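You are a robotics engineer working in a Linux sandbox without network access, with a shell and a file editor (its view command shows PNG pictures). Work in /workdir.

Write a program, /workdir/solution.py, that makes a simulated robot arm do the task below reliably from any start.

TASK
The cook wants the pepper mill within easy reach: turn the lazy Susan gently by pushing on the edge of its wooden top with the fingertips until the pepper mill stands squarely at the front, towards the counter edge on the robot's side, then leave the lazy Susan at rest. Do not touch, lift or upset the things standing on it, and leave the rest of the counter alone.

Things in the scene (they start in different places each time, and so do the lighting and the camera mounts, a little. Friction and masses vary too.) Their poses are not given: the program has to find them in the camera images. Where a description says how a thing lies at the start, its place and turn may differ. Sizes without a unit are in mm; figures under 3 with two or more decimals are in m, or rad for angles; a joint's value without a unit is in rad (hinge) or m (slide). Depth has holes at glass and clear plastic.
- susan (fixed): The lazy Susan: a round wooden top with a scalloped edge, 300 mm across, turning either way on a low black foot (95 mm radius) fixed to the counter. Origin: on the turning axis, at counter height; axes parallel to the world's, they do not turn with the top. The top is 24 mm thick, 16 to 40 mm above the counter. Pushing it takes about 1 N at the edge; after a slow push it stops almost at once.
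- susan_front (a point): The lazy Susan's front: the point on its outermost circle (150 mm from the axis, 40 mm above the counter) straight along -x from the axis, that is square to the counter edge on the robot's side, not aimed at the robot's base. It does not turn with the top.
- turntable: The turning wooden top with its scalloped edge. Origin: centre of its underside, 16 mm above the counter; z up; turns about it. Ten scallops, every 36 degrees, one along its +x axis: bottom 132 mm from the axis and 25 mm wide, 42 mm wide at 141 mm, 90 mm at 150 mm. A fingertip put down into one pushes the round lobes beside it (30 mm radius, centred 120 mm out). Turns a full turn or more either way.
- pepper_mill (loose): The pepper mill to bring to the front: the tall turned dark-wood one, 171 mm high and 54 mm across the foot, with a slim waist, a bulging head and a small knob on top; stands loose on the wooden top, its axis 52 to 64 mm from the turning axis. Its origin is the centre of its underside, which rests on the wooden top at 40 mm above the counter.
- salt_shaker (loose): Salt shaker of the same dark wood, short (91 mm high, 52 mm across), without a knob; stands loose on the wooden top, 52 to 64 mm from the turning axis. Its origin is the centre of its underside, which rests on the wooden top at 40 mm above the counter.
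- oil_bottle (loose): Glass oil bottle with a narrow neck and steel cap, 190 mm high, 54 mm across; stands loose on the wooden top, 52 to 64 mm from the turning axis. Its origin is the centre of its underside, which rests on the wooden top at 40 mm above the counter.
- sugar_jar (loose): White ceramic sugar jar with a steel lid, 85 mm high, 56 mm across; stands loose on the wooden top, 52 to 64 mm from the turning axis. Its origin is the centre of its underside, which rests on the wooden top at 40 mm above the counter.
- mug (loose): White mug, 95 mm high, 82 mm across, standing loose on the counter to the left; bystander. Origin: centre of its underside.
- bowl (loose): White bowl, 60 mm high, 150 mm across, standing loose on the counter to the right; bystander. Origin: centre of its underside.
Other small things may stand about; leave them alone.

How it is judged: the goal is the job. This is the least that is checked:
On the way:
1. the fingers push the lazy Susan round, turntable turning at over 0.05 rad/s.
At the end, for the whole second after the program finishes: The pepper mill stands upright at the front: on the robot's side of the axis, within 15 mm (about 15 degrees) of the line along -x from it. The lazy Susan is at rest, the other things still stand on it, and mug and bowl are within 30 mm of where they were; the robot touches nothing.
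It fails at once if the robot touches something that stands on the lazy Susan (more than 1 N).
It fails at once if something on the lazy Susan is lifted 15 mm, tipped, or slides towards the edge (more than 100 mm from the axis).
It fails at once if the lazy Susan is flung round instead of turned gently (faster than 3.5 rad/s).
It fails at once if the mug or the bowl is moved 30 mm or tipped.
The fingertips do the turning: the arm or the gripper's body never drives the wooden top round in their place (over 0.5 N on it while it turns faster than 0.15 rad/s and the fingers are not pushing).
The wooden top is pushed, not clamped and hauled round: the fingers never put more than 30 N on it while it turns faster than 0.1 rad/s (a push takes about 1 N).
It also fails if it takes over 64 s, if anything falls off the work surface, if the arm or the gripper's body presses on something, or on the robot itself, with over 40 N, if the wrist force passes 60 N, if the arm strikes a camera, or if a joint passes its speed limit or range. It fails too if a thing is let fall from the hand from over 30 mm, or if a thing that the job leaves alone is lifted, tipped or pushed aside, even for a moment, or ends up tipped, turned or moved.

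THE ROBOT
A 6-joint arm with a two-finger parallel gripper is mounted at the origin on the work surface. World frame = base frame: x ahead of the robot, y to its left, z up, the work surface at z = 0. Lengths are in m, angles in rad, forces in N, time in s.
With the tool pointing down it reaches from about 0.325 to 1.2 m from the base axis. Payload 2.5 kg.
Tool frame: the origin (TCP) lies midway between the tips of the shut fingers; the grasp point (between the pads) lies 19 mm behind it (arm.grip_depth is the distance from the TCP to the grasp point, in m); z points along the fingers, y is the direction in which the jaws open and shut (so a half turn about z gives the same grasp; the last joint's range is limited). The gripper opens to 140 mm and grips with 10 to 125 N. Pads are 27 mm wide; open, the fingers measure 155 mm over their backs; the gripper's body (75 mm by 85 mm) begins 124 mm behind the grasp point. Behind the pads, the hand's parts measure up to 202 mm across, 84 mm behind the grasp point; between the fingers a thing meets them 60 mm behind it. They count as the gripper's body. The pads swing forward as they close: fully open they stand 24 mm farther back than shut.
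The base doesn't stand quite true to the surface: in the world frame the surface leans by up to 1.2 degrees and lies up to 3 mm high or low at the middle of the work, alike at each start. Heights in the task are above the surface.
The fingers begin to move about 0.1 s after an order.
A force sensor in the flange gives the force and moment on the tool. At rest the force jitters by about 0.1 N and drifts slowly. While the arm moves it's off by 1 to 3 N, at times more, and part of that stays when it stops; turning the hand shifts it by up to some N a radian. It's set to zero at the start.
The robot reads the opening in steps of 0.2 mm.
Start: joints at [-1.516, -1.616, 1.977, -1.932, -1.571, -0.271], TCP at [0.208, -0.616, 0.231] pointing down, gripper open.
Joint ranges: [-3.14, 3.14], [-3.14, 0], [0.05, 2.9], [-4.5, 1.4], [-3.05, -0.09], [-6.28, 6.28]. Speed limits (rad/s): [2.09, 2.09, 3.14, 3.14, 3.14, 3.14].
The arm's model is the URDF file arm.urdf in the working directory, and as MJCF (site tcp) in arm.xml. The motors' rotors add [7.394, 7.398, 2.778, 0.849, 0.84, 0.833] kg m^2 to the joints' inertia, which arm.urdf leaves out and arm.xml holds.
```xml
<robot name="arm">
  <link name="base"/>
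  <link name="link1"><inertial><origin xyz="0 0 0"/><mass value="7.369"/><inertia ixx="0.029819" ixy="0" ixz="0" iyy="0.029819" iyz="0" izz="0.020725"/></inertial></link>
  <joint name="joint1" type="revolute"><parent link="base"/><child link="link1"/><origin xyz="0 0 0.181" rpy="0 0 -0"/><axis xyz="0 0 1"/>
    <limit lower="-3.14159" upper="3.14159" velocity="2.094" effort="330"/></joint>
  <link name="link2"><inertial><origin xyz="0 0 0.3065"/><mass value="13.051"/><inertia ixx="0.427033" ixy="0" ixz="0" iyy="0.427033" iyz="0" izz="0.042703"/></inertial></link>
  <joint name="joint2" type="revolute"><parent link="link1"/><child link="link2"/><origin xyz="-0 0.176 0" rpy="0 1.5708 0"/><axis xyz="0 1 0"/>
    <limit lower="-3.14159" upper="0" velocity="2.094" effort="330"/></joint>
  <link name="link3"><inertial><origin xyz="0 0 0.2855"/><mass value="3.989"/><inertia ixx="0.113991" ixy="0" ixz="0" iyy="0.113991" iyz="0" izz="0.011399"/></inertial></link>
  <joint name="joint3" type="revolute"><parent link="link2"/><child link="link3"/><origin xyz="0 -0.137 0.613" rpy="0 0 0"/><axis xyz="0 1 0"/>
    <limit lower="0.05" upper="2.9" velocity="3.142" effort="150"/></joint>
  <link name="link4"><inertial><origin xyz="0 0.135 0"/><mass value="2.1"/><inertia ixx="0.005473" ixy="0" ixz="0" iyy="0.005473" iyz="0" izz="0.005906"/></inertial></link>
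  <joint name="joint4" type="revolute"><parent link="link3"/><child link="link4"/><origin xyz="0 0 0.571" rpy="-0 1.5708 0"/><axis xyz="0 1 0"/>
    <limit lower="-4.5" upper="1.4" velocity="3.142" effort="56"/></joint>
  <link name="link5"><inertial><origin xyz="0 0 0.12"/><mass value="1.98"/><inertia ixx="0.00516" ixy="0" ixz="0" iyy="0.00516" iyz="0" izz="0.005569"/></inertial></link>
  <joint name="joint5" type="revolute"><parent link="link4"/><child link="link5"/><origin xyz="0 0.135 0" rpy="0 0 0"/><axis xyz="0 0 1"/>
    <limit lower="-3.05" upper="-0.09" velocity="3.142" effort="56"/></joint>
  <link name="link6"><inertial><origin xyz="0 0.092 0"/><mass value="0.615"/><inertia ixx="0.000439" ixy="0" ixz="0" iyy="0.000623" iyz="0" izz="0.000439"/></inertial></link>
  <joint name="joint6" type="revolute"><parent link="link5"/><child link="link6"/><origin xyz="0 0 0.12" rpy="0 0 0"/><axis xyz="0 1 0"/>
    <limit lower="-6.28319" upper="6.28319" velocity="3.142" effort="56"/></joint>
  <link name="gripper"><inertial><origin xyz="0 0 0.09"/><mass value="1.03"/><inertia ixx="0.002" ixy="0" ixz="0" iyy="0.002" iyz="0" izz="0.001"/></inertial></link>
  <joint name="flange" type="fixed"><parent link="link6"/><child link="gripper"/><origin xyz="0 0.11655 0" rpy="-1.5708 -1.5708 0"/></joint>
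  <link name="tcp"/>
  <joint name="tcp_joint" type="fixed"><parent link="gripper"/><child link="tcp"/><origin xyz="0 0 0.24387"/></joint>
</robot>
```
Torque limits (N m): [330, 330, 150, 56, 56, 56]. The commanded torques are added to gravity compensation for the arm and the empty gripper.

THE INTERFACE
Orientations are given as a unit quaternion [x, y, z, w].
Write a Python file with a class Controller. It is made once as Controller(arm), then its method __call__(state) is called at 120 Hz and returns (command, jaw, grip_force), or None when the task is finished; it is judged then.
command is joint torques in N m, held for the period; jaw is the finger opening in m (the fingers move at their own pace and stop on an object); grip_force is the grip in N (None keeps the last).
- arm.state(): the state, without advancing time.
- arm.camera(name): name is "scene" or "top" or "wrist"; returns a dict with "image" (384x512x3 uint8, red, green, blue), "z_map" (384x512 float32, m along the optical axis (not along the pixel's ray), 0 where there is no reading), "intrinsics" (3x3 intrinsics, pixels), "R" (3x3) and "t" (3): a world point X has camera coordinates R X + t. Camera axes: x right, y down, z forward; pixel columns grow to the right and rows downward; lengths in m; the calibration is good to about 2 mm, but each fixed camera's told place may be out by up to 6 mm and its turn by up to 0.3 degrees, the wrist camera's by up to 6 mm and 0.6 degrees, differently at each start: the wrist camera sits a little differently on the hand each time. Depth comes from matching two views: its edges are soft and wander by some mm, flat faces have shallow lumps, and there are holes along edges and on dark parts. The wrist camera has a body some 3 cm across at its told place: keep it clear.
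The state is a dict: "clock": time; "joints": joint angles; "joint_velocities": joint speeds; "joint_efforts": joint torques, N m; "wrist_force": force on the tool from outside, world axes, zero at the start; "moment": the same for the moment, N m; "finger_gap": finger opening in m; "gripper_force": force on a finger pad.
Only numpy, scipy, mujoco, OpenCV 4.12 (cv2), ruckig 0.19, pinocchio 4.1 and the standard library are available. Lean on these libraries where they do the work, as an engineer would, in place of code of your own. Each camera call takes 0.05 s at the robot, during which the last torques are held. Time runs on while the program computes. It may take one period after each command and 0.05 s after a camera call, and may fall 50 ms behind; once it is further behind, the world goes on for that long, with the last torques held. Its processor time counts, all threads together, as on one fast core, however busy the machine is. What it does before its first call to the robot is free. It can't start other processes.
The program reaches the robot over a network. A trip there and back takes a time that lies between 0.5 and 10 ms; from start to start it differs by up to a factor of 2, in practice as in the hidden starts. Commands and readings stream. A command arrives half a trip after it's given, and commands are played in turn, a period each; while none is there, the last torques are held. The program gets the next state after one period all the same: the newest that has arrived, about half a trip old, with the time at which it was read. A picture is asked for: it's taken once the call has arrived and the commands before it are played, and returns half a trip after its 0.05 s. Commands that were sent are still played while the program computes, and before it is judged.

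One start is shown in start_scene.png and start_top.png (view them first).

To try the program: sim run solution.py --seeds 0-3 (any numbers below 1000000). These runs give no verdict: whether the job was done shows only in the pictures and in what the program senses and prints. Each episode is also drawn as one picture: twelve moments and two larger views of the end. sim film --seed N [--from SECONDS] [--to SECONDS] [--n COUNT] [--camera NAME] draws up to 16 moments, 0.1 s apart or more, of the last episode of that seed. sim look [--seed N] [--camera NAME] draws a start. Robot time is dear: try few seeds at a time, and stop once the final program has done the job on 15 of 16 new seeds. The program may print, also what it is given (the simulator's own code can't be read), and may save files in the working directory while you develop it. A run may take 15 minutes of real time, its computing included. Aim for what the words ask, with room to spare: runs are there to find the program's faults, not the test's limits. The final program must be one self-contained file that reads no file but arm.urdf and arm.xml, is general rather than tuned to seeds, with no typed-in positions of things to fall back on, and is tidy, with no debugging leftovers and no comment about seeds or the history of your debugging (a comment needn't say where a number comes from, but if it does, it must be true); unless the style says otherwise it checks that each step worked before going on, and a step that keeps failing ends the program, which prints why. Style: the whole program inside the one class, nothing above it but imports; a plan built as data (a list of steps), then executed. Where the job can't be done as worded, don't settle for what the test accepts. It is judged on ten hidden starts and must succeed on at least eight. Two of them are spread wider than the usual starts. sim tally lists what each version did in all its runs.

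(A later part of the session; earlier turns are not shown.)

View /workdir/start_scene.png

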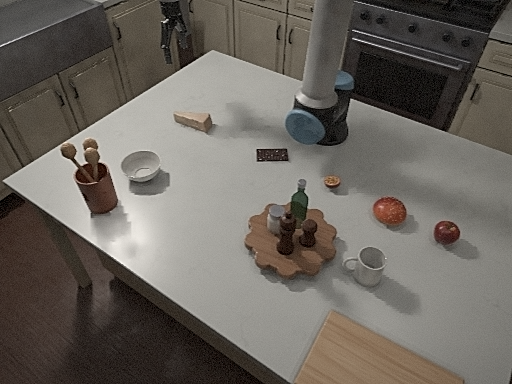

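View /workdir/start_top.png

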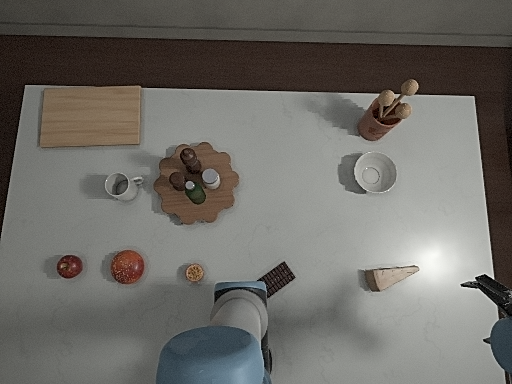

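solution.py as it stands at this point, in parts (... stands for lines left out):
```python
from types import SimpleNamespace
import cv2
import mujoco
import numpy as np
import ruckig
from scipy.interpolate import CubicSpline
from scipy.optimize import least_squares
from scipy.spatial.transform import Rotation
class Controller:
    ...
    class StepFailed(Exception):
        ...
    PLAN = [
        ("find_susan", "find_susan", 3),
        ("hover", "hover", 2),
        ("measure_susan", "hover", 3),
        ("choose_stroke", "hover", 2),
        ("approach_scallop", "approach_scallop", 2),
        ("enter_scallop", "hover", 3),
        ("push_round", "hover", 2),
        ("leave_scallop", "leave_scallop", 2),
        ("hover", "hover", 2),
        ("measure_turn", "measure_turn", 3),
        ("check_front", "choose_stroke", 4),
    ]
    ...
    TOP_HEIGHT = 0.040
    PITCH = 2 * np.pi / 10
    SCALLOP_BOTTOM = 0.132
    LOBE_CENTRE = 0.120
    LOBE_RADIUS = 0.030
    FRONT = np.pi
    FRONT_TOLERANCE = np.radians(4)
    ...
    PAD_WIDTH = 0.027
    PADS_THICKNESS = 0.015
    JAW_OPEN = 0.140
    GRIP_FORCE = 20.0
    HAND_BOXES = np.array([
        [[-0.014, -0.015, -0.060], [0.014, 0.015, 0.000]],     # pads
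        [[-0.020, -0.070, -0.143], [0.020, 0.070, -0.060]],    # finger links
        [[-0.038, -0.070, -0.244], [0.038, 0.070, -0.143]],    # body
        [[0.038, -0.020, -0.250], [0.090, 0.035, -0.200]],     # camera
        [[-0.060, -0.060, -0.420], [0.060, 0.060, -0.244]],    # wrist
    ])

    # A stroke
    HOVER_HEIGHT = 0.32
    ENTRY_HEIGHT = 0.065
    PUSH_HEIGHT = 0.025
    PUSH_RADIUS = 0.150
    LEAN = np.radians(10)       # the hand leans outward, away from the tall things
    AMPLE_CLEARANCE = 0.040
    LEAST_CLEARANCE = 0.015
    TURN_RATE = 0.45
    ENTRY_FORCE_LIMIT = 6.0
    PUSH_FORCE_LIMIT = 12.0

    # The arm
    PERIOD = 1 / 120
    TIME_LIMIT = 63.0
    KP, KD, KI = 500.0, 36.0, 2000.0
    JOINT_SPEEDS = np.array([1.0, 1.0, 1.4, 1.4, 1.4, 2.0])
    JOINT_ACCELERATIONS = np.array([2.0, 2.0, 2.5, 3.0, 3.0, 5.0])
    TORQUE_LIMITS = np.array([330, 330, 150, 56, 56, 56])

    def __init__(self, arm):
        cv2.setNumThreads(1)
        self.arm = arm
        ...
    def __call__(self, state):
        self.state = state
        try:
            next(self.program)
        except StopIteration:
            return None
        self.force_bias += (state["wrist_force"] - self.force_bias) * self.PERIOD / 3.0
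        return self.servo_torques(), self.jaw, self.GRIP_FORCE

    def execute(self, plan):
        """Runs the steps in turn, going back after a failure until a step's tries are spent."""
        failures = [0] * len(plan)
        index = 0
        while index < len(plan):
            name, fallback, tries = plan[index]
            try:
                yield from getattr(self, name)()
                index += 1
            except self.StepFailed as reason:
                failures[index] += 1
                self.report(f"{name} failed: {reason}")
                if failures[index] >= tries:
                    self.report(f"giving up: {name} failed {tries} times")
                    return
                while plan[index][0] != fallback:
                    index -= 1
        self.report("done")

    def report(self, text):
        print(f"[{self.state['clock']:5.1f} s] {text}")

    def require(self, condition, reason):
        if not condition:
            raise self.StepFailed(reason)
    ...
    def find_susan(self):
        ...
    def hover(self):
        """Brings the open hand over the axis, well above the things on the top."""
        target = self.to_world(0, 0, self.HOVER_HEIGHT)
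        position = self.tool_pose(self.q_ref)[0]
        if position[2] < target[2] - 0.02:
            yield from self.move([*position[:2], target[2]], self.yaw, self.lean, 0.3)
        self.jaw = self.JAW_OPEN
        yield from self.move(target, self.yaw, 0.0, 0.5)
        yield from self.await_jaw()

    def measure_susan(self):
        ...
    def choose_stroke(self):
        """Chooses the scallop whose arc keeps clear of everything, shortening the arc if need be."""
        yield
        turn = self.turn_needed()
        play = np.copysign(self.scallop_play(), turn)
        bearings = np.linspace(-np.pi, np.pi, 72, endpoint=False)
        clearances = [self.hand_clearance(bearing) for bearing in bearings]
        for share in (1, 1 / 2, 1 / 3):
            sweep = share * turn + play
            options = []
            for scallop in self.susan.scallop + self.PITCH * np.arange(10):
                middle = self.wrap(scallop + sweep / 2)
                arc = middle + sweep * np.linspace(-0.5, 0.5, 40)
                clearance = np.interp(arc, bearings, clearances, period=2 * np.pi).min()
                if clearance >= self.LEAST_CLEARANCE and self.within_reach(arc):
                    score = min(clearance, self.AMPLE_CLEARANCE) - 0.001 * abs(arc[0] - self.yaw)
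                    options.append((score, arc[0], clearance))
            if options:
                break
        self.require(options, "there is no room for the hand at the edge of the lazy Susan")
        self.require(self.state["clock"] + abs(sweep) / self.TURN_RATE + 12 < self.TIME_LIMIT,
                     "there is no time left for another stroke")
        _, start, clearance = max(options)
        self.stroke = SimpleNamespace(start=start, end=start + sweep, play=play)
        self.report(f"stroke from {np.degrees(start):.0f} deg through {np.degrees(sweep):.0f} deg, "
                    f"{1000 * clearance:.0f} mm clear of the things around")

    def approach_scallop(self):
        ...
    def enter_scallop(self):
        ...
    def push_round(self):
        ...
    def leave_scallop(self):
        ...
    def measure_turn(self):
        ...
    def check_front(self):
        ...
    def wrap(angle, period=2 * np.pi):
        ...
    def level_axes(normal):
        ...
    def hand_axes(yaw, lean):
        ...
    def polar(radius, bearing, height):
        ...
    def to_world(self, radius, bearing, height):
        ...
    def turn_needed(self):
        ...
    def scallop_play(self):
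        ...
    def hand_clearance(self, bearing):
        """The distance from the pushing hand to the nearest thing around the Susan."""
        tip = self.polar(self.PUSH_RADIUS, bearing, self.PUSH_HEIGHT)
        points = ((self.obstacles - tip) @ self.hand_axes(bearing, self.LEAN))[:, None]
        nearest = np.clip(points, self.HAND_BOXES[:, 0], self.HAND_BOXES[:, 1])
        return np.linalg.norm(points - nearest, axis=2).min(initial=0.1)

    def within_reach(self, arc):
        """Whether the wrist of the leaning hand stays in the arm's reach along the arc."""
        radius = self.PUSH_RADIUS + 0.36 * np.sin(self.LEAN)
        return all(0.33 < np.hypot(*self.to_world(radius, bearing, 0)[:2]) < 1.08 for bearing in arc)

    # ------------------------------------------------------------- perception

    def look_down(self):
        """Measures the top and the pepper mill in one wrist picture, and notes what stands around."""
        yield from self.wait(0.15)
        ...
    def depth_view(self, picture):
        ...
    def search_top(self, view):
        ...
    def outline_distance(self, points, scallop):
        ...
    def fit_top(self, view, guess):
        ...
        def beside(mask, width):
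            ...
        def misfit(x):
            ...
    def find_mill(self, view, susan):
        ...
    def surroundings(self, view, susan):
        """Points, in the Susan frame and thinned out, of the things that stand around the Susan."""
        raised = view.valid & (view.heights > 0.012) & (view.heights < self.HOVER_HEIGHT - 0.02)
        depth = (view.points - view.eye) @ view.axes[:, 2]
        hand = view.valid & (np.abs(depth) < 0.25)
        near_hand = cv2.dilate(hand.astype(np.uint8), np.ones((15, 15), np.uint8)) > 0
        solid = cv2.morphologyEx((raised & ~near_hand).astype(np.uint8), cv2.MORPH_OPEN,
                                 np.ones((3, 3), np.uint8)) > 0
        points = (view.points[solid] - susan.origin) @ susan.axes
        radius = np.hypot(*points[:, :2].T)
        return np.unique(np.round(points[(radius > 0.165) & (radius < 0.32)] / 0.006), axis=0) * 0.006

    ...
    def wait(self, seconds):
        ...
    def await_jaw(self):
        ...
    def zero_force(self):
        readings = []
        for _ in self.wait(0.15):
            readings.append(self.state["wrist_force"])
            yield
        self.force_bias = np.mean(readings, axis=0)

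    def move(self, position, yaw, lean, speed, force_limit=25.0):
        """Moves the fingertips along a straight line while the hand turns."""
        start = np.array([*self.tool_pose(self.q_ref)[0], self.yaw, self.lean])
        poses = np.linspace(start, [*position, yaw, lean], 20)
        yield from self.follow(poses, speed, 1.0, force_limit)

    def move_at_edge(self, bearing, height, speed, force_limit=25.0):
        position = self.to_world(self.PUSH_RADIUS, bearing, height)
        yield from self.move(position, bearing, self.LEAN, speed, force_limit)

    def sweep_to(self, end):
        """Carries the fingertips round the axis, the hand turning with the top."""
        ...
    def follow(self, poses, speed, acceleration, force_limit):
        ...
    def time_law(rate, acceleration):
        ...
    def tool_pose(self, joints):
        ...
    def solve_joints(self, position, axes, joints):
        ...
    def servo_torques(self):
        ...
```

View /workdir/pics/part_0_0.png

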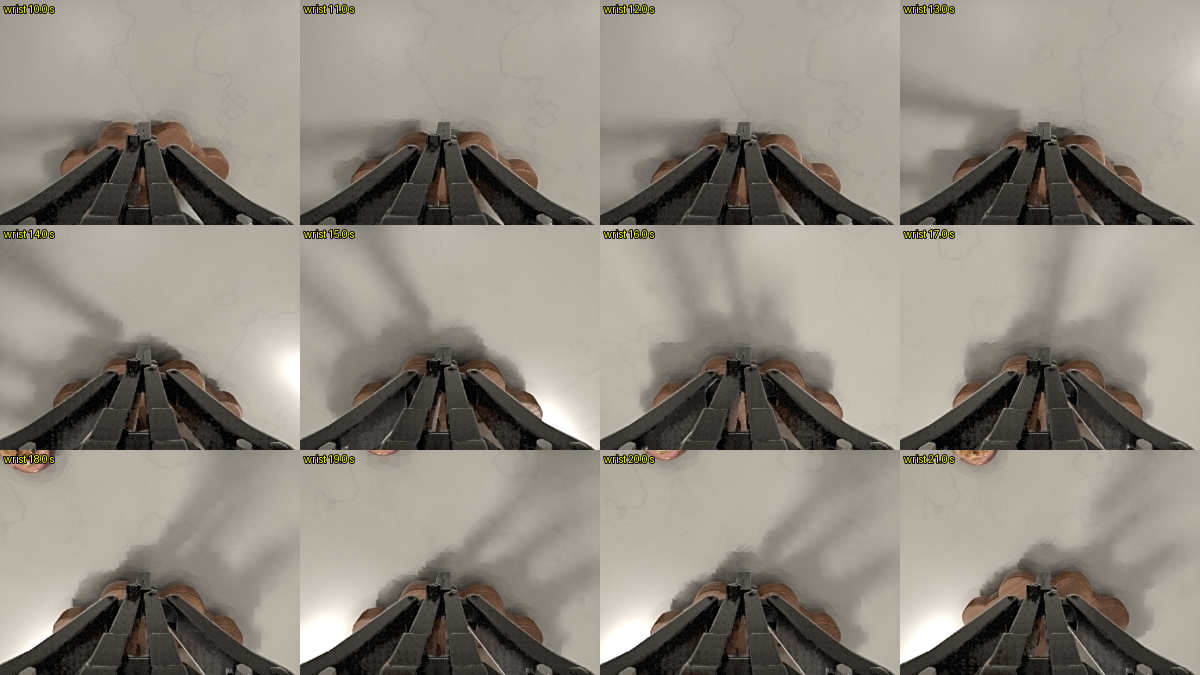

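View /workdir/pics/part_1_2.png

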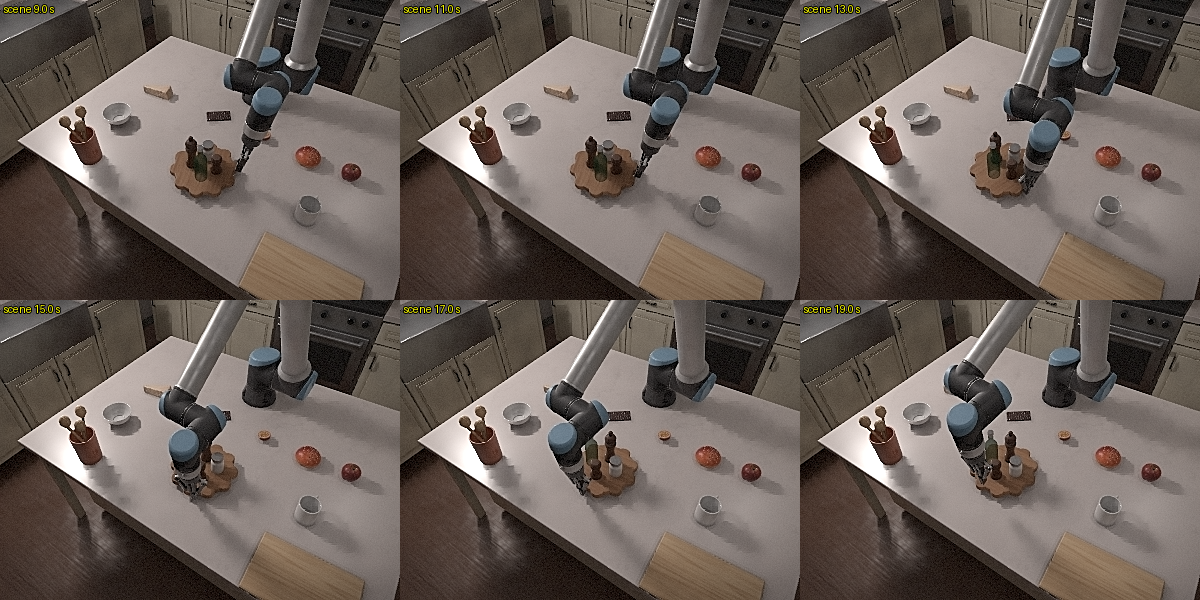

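```bash
cd /workdir; python3 - <<'E'
s=open('solution.py').read()
def rep(a,b):
    global s
    assert s.count(a)==1,a
    s=s.replace(a,b)
rep('''failed {tries} times")
                    return
''','''failed {tries} times")
                    yield from self.withdraw()
                    return
''')
rep('''    def report(self, text):''','''    def withdraw(self):
        """Takes the hand off everything before the program ends early."""
        try:
            if self.susan is not None:
                yield from self.rise()
        except self.StepFailed as reason:
            self.report(f"could not withdraw: {reason}")
        yield from self.wait(0.2)

    def report(self, text):''')
rep('''        target = self.to_world(0, 0, self.HOVER_HEIGHT)
        position = self.tool_pose(self.q_ref)[0]
        if position[2] < target[2] - 0.02:
            yield from self.move([*position[:2], target[2]], self.yaw, self.lean, 0.3)
        self.jaw = self.JAW_OPEN
        yield from self.move(target, self.yaw, 0.0, 0.5)
''','''        yield from self.rise()
        self.jaw = self.JAW_OPEN
        yield from self.move(self.to_world(0, 0, self.HOVER_HEIGHT), self.yaw, 0.0, 0.5)
''')
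rep('''    def move_at_edge(''','''    def rise(self):
        """Goes straight up to hover height, unless already there."""
        position = self.tool_pose(self.q_ref)[0]
        height = self.to_world(0, 0, self.HOVER_HEIGHT)[2]
        if position[2] < height - 0.02:
            yield from self.move([*position[:2], height], self.yaw, self.lean, 0.3)

    def move_at_edge(''')
rep('''                if clearance >= self.LEAST_CLEARANCE and self.within_reach(arc):
                    score = min(clearance, self.AMPLE_CLEARANCE) - 0.001 * abs(arc[0] - self.yaw)
''','''                reach = self.spare_reach(arc)
                if clearance >= self.LEAST_CLEARANCE and reach > 0:
                    score = (min(clearance, self.AMPLE_CLEARANCE) + 0.1 * min(reach, 0.1)
                             - 0.001 * abs(arc[0] - self.yaw))
''')
rep('''    def within_reach(self, arc):
        """Whether the wrist of the leaning hand stays in the arm's reach along the arc."""
        radius = self.PUSH_RADIUS + 0.36 * np.sin(self.LEAN)
        return all(0.33 < np.hypot(*self.to_world(radius, bearing, 0)[:2]) < 1.08 for bearing in arc)
''','''    def spare_reach(self, arc):
        """How far the wrist of the leaning hand stays inside the arm's reach along the arc."""
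        radius = self.PUSH_RADIUS + self.TIP_TO_WRIST * np.sin(self.LEAN)
        reaches = [np.hypot(*self.to_world(radius, bearing, 0)[:2]) for bearing in arc]
        return min(min(reaches) - self.LEAST_REACH, self.GREATEST_REACH - max(reaches))
''')
rep('''    KP, KD''','''    TIP_TO_WRIST = 0.36
    LEAST_REACH, GREATEST_REACH = 0.33, 1.12
    KP, KD''')
rep("AMPLE_CLEARANCE = 0.040","AMPLE_CLEARANCE = 0.060")
rep("    PUSH_FORCE_LIMIT = 12.0\n","    PUSH_FORCE_LIMIT = 14.0\n    TRAVEL_FORCE_LIMIT = 25.0\n")
s=s.replace("force_limit=25.0","force_limit=TRAVEL_FORCE_LIMIT")
rep('''        self.force_bias += (state["wrist_force"] - self.force_bias) * self.PERIOD / 3.0''','''        self.force_bias += (state["wrist_force"] - self.force_bias) * self.PERIOD / self.FORCE_DRIFT_TIME''')
rep("    TIME_LIMIT = 63.0\n","    TIME_LIMIT = 63.0\n    FORCE_DRIFT_TIME = 3.0      # slower changes of the wrist force count as sensor drift\n")
rep('''self.TURN_RATE + 12 <''','''self.TURN_RATE + self.STROKE_OVERHEAD <''')
rep("    TURN_RATE = 0.45\n","    TURN_RATE = 0.45\n    STROKE_OVERHEAD = 14.0      # seconds to go in, come out and measure\n")
rep('''        depth = (view.points - view.eye) @ view.axes[:, 2]
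        hand = view.valid & (np.abs(depth) < 0.25)''','''        hand = view.valid & (view.eye[2] - view.points[..., 2] < 0.25)''')
open('solution.py','w').write(s)
w=open('wrap.txt').read()
w=w.replace("[0])*1e3])","[0])*1e3,(s.q_ref-st['joints'])*1e3,s.v_ref*100])")
open('wrap.txt','w').write(w)
E
cat solution.py wrap.txt > dev.py
cat dev.py - > f1.py <<'E'
B2=Controller
class Controller(B2):
    n=0
    def choose_stroke(s):
        s.n+=1
        if s.n==1: s.susan.scallop+=s.PITCH/2   # land on a lobe
        if s.n==2: s.susan.mill=Rotation.from_euler('z',.12).apply([*s.susan.mill,0])[:2]  # miss by 7 deg
        yield from super().choose_stroke()
E
cat dev.py - > f2.py <<'E'
B2=Controller
class Controller(B2):
    def choose_stroke(s):   # phantom obstacles: only the near side is free
        s.obstacles=np.vstack([s.obstacles]+[s.polar(.18,b,.06) for b in np.radians([-90,-50,0,50,90])])
        yield from super().choose_stroke()
E
rm data/log*; sim run f1.py --seeds 0; sim run f2.py --seeds 5; python3 -c "
import numpy as np,glob
np.set_printoptions(precision=1,suppress=True,linewidth=200)
for f in sorted(glob.glob('data/log*')):
  L=np.load(f);L=L[L[:,1]<36];i=L[:,6].argmax();print(L[i-48:i+48:8])"
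```

```text
seed 0: ran (47.9 s)
  peaks (forces smoothed over 0.04 s; joint_speed as a share of its limit): {'wrist_N': 8.27, 'joint_speed': 0.63}
  printed:
    [  6.2 s] the pepper mill is 155.0 deg from the front
    [  6.2 s] stroke from -29 deg through 159 deg, 100 mm clear of the things around
    [ 10.9 s] enter_scallop failed: the hand met a resistance of 6 N
    [ 16.4 s] the pepper mill is 154.9 deg from the front
    [ 16.4 s] stroke from -11 deg through 152 deg, 100 mm clear of the things around
    [ 34.9 s] check_front failed: the pepper mill is 6.1 deg from the front
    [ 34.9 s] stroke from 136 deg through 10 deg, 98 mm clear of the things around
    [ 46.5 s] the pepper mill is -0.3 deg from the front
    [ 46.5 s] done
    scene mill [-60.83505155   3.64948454]
    max push force 14.560134001934657 track 0.4553372244323784
seed 0 drawn, picture: /workdir/pics/film_10_0.png
1 run
seed 5: ran (38.86 s)
  peaks (forces smoothed over 0.04 s; joint_speed as a share of its limit): {'wrist_N': 2.01, 'joint_speed': 0.63}
  printed:
    [  6.1 s] the pepper mill is -155.0 deg from the front
    [  6.1 s] stroke from -129 deg through -81 deg, 52 mm clear of the things around
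    [ 22.4 s] check_front failed: the pepper mill is -77.6 deg from the front
    [ 22.4 s] stroke from -134 deg through -81 deg, 64 mm clear of the things around
    [ 37.5 s] the pepper mill is -0.5 deg from the front
    [ 37.5 s] done
    scene no pepper mill in view
    max push force 2.746167252418688 track 0.33639959486299914
seed 5 drawn, picture: /workdir/pics/film_11_5.png
1 run
[[ 22.4  31.9 -10.4  -0.   -0.3   0.    0.   -0.   -0.    0.   -0.   -0.   -0.    3.1   0.6  -0.9   0.2  -1.4  -7.9]
 [ 22.4  31.9  -9.9  -0.1  -0.6   0.    0.   -0.   -0.   -0.   -0.   -0.   -0.1   3.7   0.7  -1.1   0.3  -1.7  -9.5]
 [ 22.5  31.9  -9.4  -0.3  -0.    0.1   0.    0.    0.   -0.   -0.   -0.   -0.    4.3   0.8  -1.2   0.3  -2.  -11.1]
 [ 22.6  31.9  -8.8  -0.5  -0.9   0.    0.    0.    0.    0.    0.   -0.   -0.    4.9   0.9  -1.3   0.3  -2.2 -12.7]
 [ 22.6  31.9  -8.   -0.3  -1.3  -0.1   0.    0.    0.   -0.    0.   -0.   -0.    5.5   1.   -1.4   0.3  -2.5 -14.3]
 [ 22.7  31.9  -7.2  -0.   -1.9  -0.4   0.    0.    0.   -0.   -0.   -0.   -0.    6.1   1.   -1.4   0.2  -2.8 -15.8]
 [ 22.8  31.9  -6.3  -0.   -1.5  -0.5   0.3   0.1  -0.    0.    0.1   0.5  -0.    6.7   1.   -1.4   0.2  -3.1 -17.4]
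 [ 22.9  31.9  -5.4   0.   -1.6  -0.4   0.3   0.1  -0.    0.    0.1   0.6  -0.1   7.4   1.   -1.4   0.1  -3.3 -19. ]
 [ 22.9  31.9  -4.3  -0.5  -2.3   0.    0.2   0.1   0.    0.    0.1   0.4  -0.1   7.9   1.   -1.4  -0.   -3.6 -20.6]
 [ 23.   31.9  -3.2  -1.   -2.1  -0.3   0.1   0.1  -0.    0.    0.1   0.2  -0.    8.5   1.   -1.3  -0.2  -3.9 -22.3]
 [ 23.1  31.9  -1.9  -1.   -2.2   0.4   0.1   0.   -0.   -0.    0.1   0.1  -0.    9.1   0.9  -1.1  -0.3  -4.2 -23.9]
 [ 23.1  31.9  -0.6  -0.7  -1.6  -0.3   0.1   0.    0.    0.    0.1   0.1  -0.    9.7   0.8  -1.   -0.5  -4.4 -25.5]]
[[  32.1   24.5 -215.8    0.5    1.2    0.3    0.    -0.    -0.     0.    -0.1   -0.    -0.1    0.     0.     0.     0.     0.     0. ]
 [  32.1   24.5 -215.8    0.3    0.9    0.1    0.    -0.    -0.    -0.    -0.    -0.    -0.1    0.     0.     0.     0.     0.     0. ]
 [  32.2   24.5 -215.8    0.7    0.9    0.     0.    -0.    -0.     0.    -0.    -0.    -0.1   -0.1   -0.1    0.1   -0.     0.1   -0.4]
 [  32.3   24.5 -215.8    0.5    0.5   -0.1    0.    -0.    -0.     0.    -0.    -0.1   -0.1   -0.6   -0.4    0.4   -0.2    0.3   -2.1]
 [  32.3   24.5 -215.7   -0.2    0.    -0.1    0.1   -0.    -0.     0.     0.1   -0.2   -0.1   -1.5   -1.     1.    -0.4    0.8   -5.1]
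 [  32.4   24.6 -215.5   -0.4    0.3   -0.5    0.2   -0.    -0.     0.1    0.3   -0.2   -0.1   -2.5   -1.7    1.6   -0.6    1.3   -8.2]
 [  32.5   24.6 -215.2   -0.     0.    -0.     0.3   -0.     0.     0.2    0.4   -0.    -0.1   -3.4   -2.3    2.3   -0.9    1.7  -11.3]
 [  32.5   24.6 -214.9   -0.7   -0.3   -0.1    0.3    0.    -0.     0.2    0.4    0.1   -0.1   -4.4   -3.     2.9   -1.1    2.2  -14.5]
 [  32.6   24.6 -214.5   -0.7   -0.4   -0.4    0.2    0.    -0.     0.1    0.3    0.1   -0.    -5.2   -3.4    3.3   -1.2    2.6  -16.8]
 [  32.7   24.5 -214.    -0.2   -0.3    0.     0.1    0.    -0.     0.     0.2    0.    -0.1   -5.5   -3.6    3.4   -1.2    2.8  -17.8]
 [  32.7   24.5 -213.5   -0.4   -0.5   -0.6    0.1   -0.    -0.     0.     0.2    0.    -0.1   -5.4   -3.5    3.3   -1.1    2.7  -17.4]
 [  32.8   24.5 -213.1   -0.7   -0.8   -0.4    0.1   -0.    -0.     0.     0.1    0.    -0.1   -4.9   -3.1    2.9   -1.     2.5  -15.5]]
```

```bash
cd /workdir; sim run solution.py --seeds 101-108
```

```text
seed 101: ran (22.91 s)
  peaks (forces smoothed over 0.04 s; joint_speed as a share of its limit): {'wrist_N': 1.82, 'joint_speed': 0.63}
  printed:
    [  6.3 s] the pepper mill is 90.4 deg from the front
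    [  6.3 s] stroke from 121 deg through 94 deg, 90 mm clear of the things around
    [ 21.6 s] the pepper mill is 1.8 deg from the front
    [ 21.6 s] done
seed 102: ran (22.49 s)
  peaks (forces smoothed over 0.04 s; joint_speed as a share of its limit): {'wrist_N': 2.07, 'joint_speed': 0.63}
  printed:
    [  6.0 s] the pepper mill is 85.1 deg from the front
    [  6.0 s] stroke from 54 deg through 89 deg, 100 mm clear of the things around
    [ 21.2 s] the pepper mill is 0.2 deg from the front
    [ 21.2 s] done
seed 103: ran (24.12 s)
  peaks (forces smoothed over 0.04 s; joint_speed as a share of its limit): {'wrist_N': 1.88, 'joint_speed': 0.63}
  printed:
    [  5.9 s] the pepper mill is -134.0 deg from the front
    [  5.9 s] stroke from 96 deg through -138 deg, 100 mm clear of the things around
    [ 22.8 s] the pepper mill is 0.4 deg from the front
    [ 22.8 s] done
seed 104: ran (25.54 s)
  peaks (forces smoothed over 0.04 s; joint_speed as a share of its limit): {'wrist_N': 1.72, 'joint_speed': 0.63}
  printed:
    [  6.5 s] the pepper mill is 124.0 deg from the front
    [  6.5 s] stroke from -90 deg through 128 deg, 97 mm clear of the things around
    [ 24.2 s] the pepper mill is 1.0 deg from the front
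    [ 24.2 s] done
seed 105: ran (23.37 s)
  peaks (forces smoothed over 0.04 s; joint_speed as a share of its limit): {'wrist_N': 2.17, 'joint_speed': 0.63}
  printed:
    [  6.5 s] the pepper mill is 91.1 deg from the front
    [  6.5 s] stroke from 52 deg through 95 deg, 72 mm clear of the things around
    [ 22.1 s] the pepper mill is -2.0 deg from the front
    [ 22.1 s] done
seed 106: ran (24.81 s)
  peaks (forces smoothed over 0.04 s; joint_speed as a share of its limit): {'wrist_N': 1.81, 'joint_speed': 0.63}
  printed:
    [  6.0 s] the pepper mill is -139.0 deg from the front
    [  6.0 s] stroke from 32 deg through -143 deg, 73 mm clear of the things around
    [ 23.5 s] the pepper mill is 1.6 deg from the front
    [ 23.5 s] done
seed 107: ran (25.12 s)
  peaks (forces smoothed over 0.04 s; joint_speed as a share of its limit): {'wrist_N': 1.87, 'joint_speed': 0.63}
  printed:
    [  6.0 s] the pepper mill is -158.6 deg from the front
    [  6.0 s] stroke from 125 deg through -162 deg, 100 mm clear of the things around
    [ 23.8 s] the pepper mill is -0.1 deg from the front
    [ 23.8 s] done
seed 108: ran (25.69 s)
  peaks (forces smoothed over 0.04 s; joint_speed as a share of its limit): {'wrist_N': 2.06, 'joint_speed': 0.63}
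  printed:
    [  6.0 s] the pepper mill is -174.1 deg from the front
    [  6.0 s] stroke from 102 deg through -178 deg, 100 mm clear of the things around
    [ 24.4 s] the pepper mill is 1.9 deg from the front
    [ 24.4 s] done
seed 101 drawn, picture: /workdir/pics/film_19_101.png
seed 102 drawn, picture: /workdir/pics/film_19_102.png
seed 103 drawn, picture: /workdir/pics/film_19_103.png
seed 104 drawn, picture: /workdir/pics/film_19_104.png
seed 105 drawn, picture: /workdir/pics/film_19_105.png
seed 106 drawn, picture: /workdir/pics/film_19_106.png
seed 107 drawn, picture: /workdir/pics/film_19_107.png
seed 108 drawn, picture: /workdir/pics/film_19_108.png
8 run
```

```bash
cd /workdir; sim run solution.py --seeds 109-116 | grep -v drawn; python3 -c "
import cv2,glob,numpy as np
for n,r in (('m',range(101,109)),('m2',range(109,117))):
  T=[]
  for s in r:
    im=cv2.imread(glob.glob(f'pics/film_*_{s}.png')[0])
    t=np.hstack([im[:225,:300],im[450:675,900:],cv2.resize(im[675:,:600],(300,225))]);cv2.putText(t,str(s),(5,215),0,.7,(0,255,255),2);T.append(t)
  cv2.imwrite(n+'.png',np.hstack([np.vstack(T[:4]),np.vstack(T[4:])]))"; sim tally
```

View /workdir/m.png

View /workdir/m2.png

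```text
seed 109: ran (23.93 s)
  peaks (forces smoothed over 0.04 s; joint_speed as a share of its limit): {'wrist_N': 1.68, 'joint_speed': 0.63}
  printed:
    [  6.6 s] the pepper mill is -100.3 deg from the front
    [  6.6 s] stroke from 28 deg through -104 deg, 63 mm clear of the things around
    [ 22.6 s] the pepper mill is 0.5 deg from the front
    [ 22.6 s] done
seed 110: ran (22.42 s)
  peaks (forces smoothed over 0.04 s; joint_speed as a share of its limit): {'wrist_N': 1.87, 'joint_speed': 0.63}
  printed:
    [  6.4 s] the pepper mill is -76.8 deg from the front
    [  6.4 s] stroke from 117 deg through -81 deg, 100 mm clear of the things around
    [ 21.1 s] the pepper mill is -0.7 deg from the front
    [ 21.1 s] done
seed 111: ran (23.5 s)
  peaks (forces smoothed over 0.04 s; joint_speed as a share of its limit): {'wrist_N': 1.79, 'joint_speed': 0.63}
  printed:
    [  5.9 s] the pepper mill is 114.1 deg from the front
    [  6.0 s] stroke from 105 deg through 118 deg, 100 mm clear of the things around
    [ 22.2 s] the pepper mill is 0.8 deg from the front
    [ 22.2 s] done
seed 112: ran (23.42 s)
  peaks (forces smoothed over 0.04 s; joint_speed as a share of its limit): {'wrist_N': 1.77, 'joint_speed': 0.63}
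  printed:
    [  6.1 s] the pepper mill is 107.3 deg from the front
    [  6.1 s] stroke from 111 deg through 111 deg, 100 mm clear of the things around
    [ 22.1 s] the pepper mill is 0.7 deg from the front
    [ 22.1 s] done
seed 113: ran (25.73 s)
  peaks (forces smoothed over 0.04 s; joint_speed as a share of its limit): {'wrist_N': 2.05, 'joint_speed': 0.63}
  printed:
    [  6.0 s] the pepper mill is -174.5 deg from the front
    [  6.0 s] stroke from 107 deg through -178 deg, 100 mm clear of the things around
    [ 24.4 s] the pepper mill is 0.1 deg from the front
    [ 24.4 s] done
seed 114: ran (25.32 s)
  peaks (forces smoothed over 0.04 s; joint_speed as a share of its limit): {'wrist_N': 2.04, 'joint_speed': 0.63}
  printed:
    [  5.7 s] the pepper mill is -169.1 deg from the front
    [  5.7 s] stroke from 93 deg through -173 deg, 70 mm clear of the things around
    [ 24.0 s] the pepper mill is -0.0 deg from the front
    [ 24.0 s] done
seed 115: ran (25.63 s)
  peaks (forces smoothed over 0.04 s; joint_speed as a share of its limit): {'wrist_N': 1.85, 'joint_speed': 0.63}
  printed:
    [  6.0 s] the pepper mill is 154.4 deg from the front
    [  6.0 s] stroke from -7 deg through 158 deg, 100 mm clear of the things around
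    [ 24.3 s] the pepper mill is -1.5 deg from the front
    [ 24.3 s] done
seed 116: ran (24.24 s)
  peaks (forces smoothed over 0.04 s; joint_speed as a share of its limit): {'wrist_N': 2.6, 'joint_speed': 0.63}
  printed:
    [  6.1 s] the pepper mill is -131.9 deg from the front
    [  6.1 s] stroke from 98 deg through -136 deg, 100 mm clear of the things around
    [ 22.9 s] the pepper mill is 0.0 deg from the front
    [ 22.9 s] done
8 run
version 1, probe.py: 3 runs, on seeds 0-2; peak wrist force 0 N, highest fall 0 mm, largest shift of a thing to be left alone 0 mm
version 2, probe2.py: 3 runs, on seeds 3-5; peak wrist force 1 N, highest fall 0 mm, largest shift of a thing to be left alone 0 mm
version 3, dev.py: 3 runs, on seeds 0-2; peak wrist force 3 N, highest fall 0 mm, largest shift of a thing to be left alone 0 mm
version 4, f1.py: 1 runs, on seeds 0; peak wrist force 8 N, highest fall 0 mm, largest shift of a thing to be left alone 0 mm
version 5, f2.py: 1 runs, on seeds 5; peak wrist force 2 N, highest fall 0 mm, largest shift of a thing to be left alone 0 mm
version 6, solution.py as it stands: 16 runs, on seeds 101-116; peak wrist force 3 N, highest fall 0 mm, largest shift of a thing to be left alone 0 mm
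```

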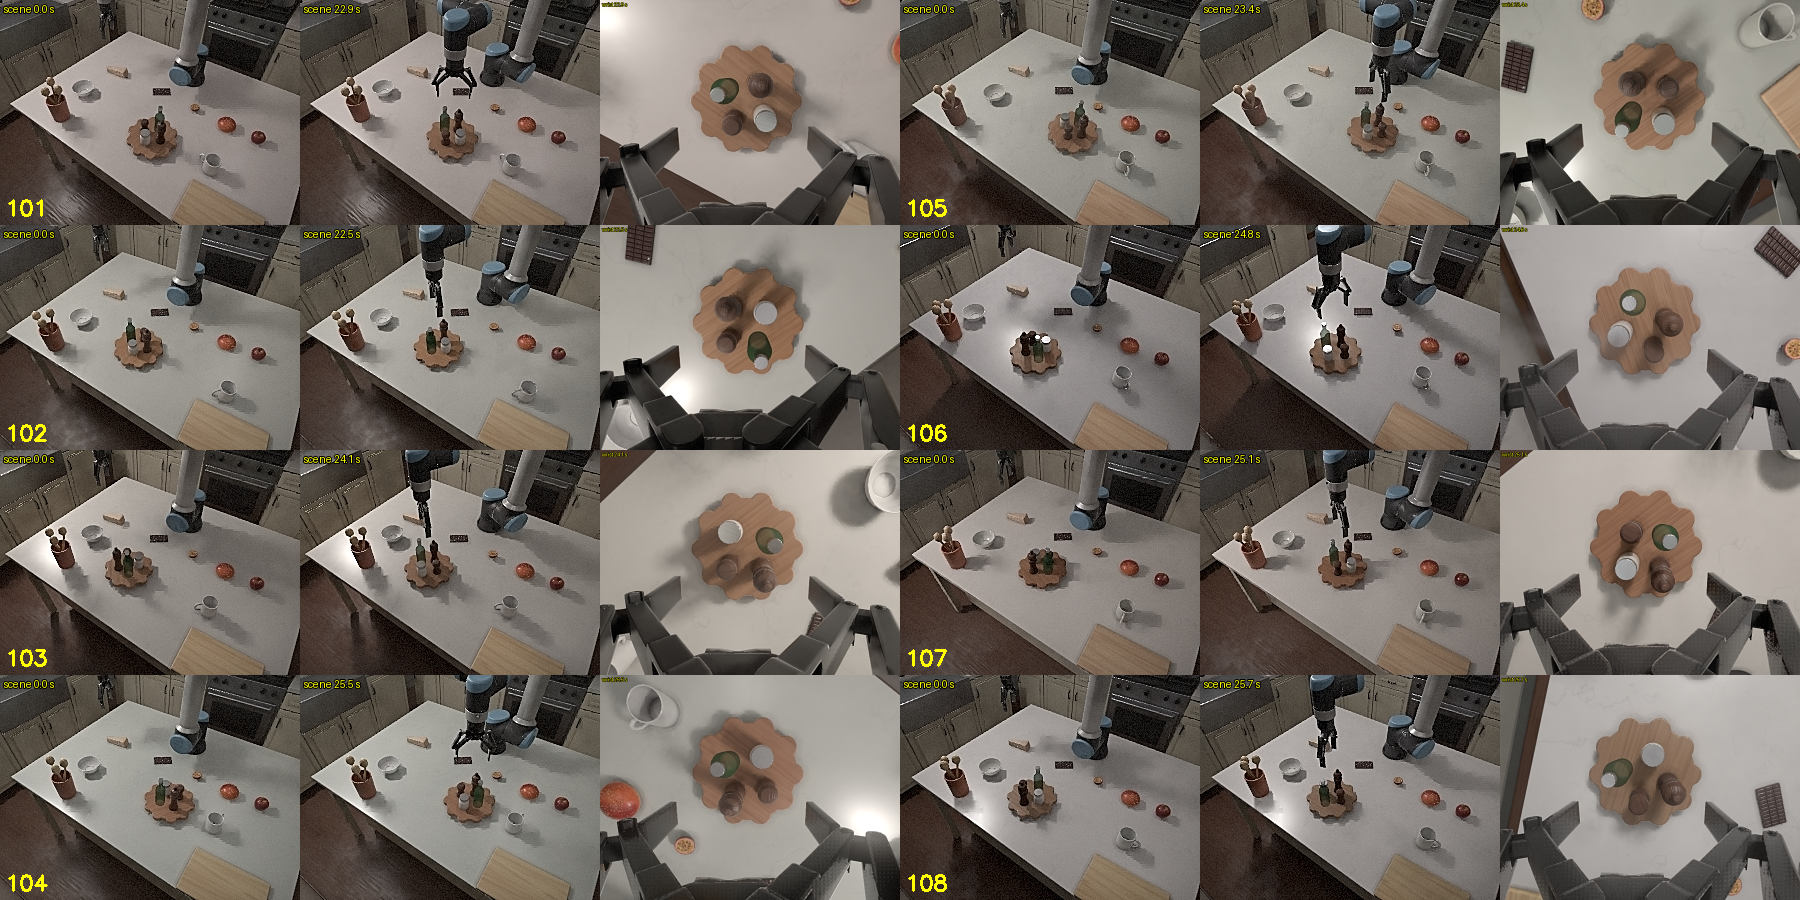

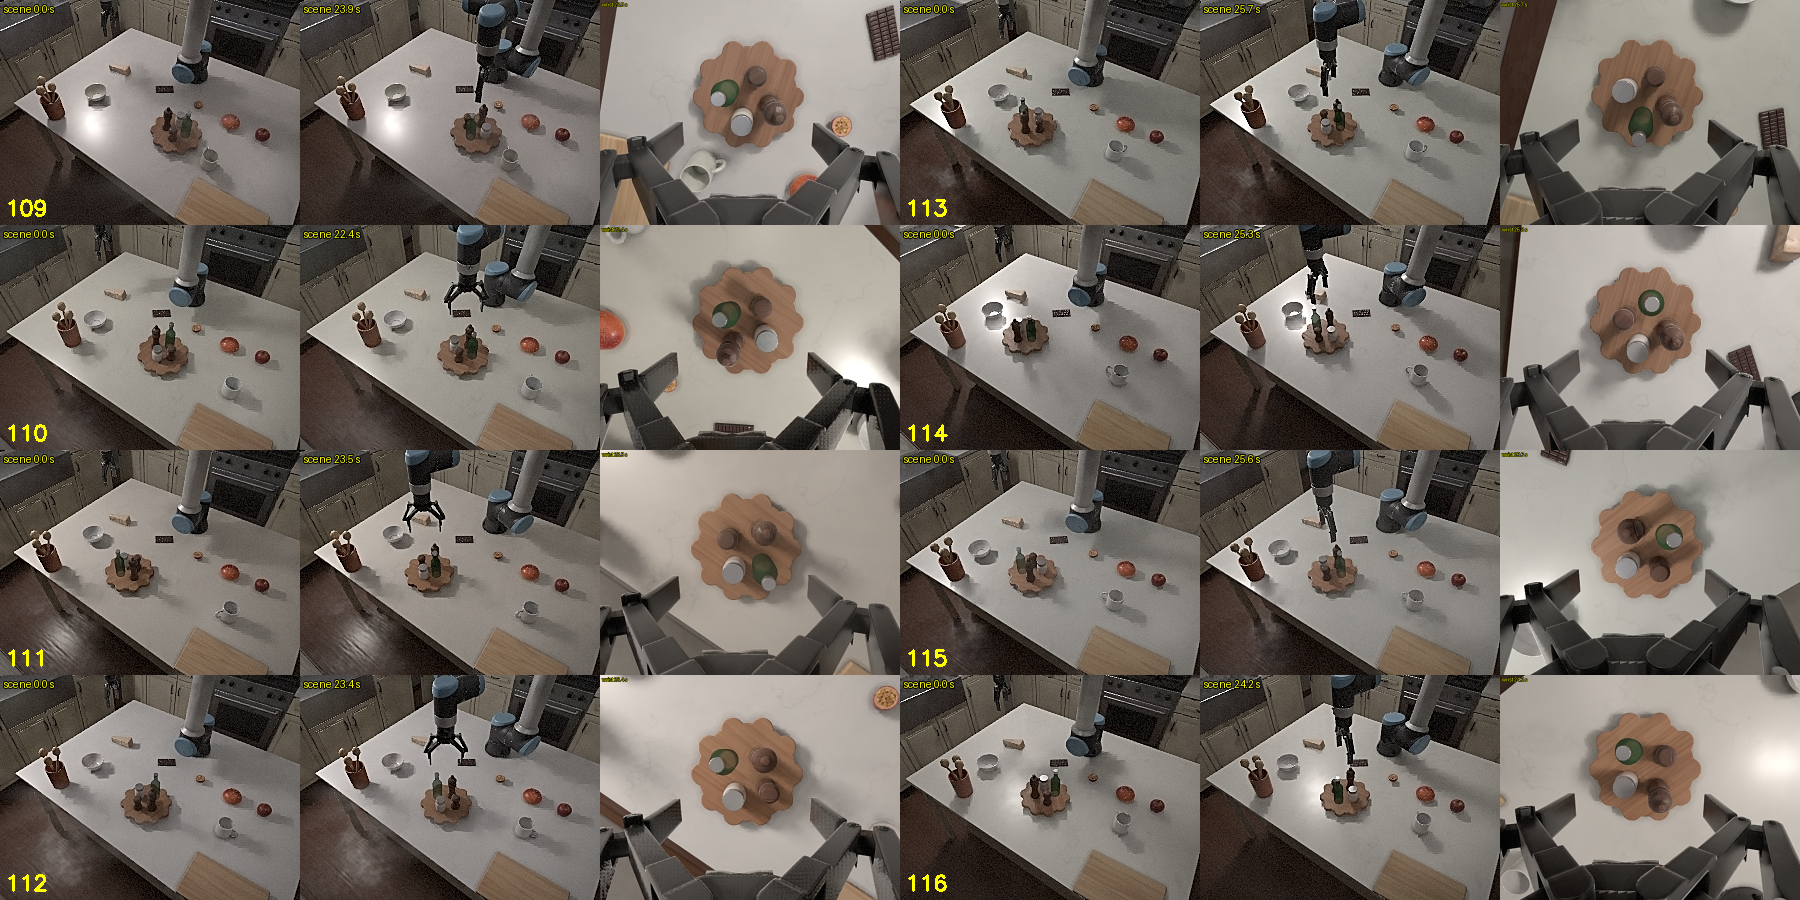

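```bash
cd /workdir; rm -rf probe.py probe2.py dev.py f1.py f2.py off.py v.py wrap.txt m.png m2.png data __pycache__; python3 -c "
import ast;print([type(n).__name__ for n in ast.parse(open('solution.py').read()).body])"; grep -niE "seed|debug|pickle|open\(" solution.py; sim tally | tail -1; ls
```

```text
['ImportFrom', 'Import', 'Import', 'Import', 'Import', 'ImportFrom', 'ImportFrom', 'ImportFrom', 'ClassDef']
version 6, solution.py as it stands: 16 runs, on seeds 101-116; peak wrist force 3 N, highest fall 0 mm, largest shift of a thing to be left alone 0 mm
arm.urdf
arm.xml
pics
solution.py
start_scene.png
start_top.png
```

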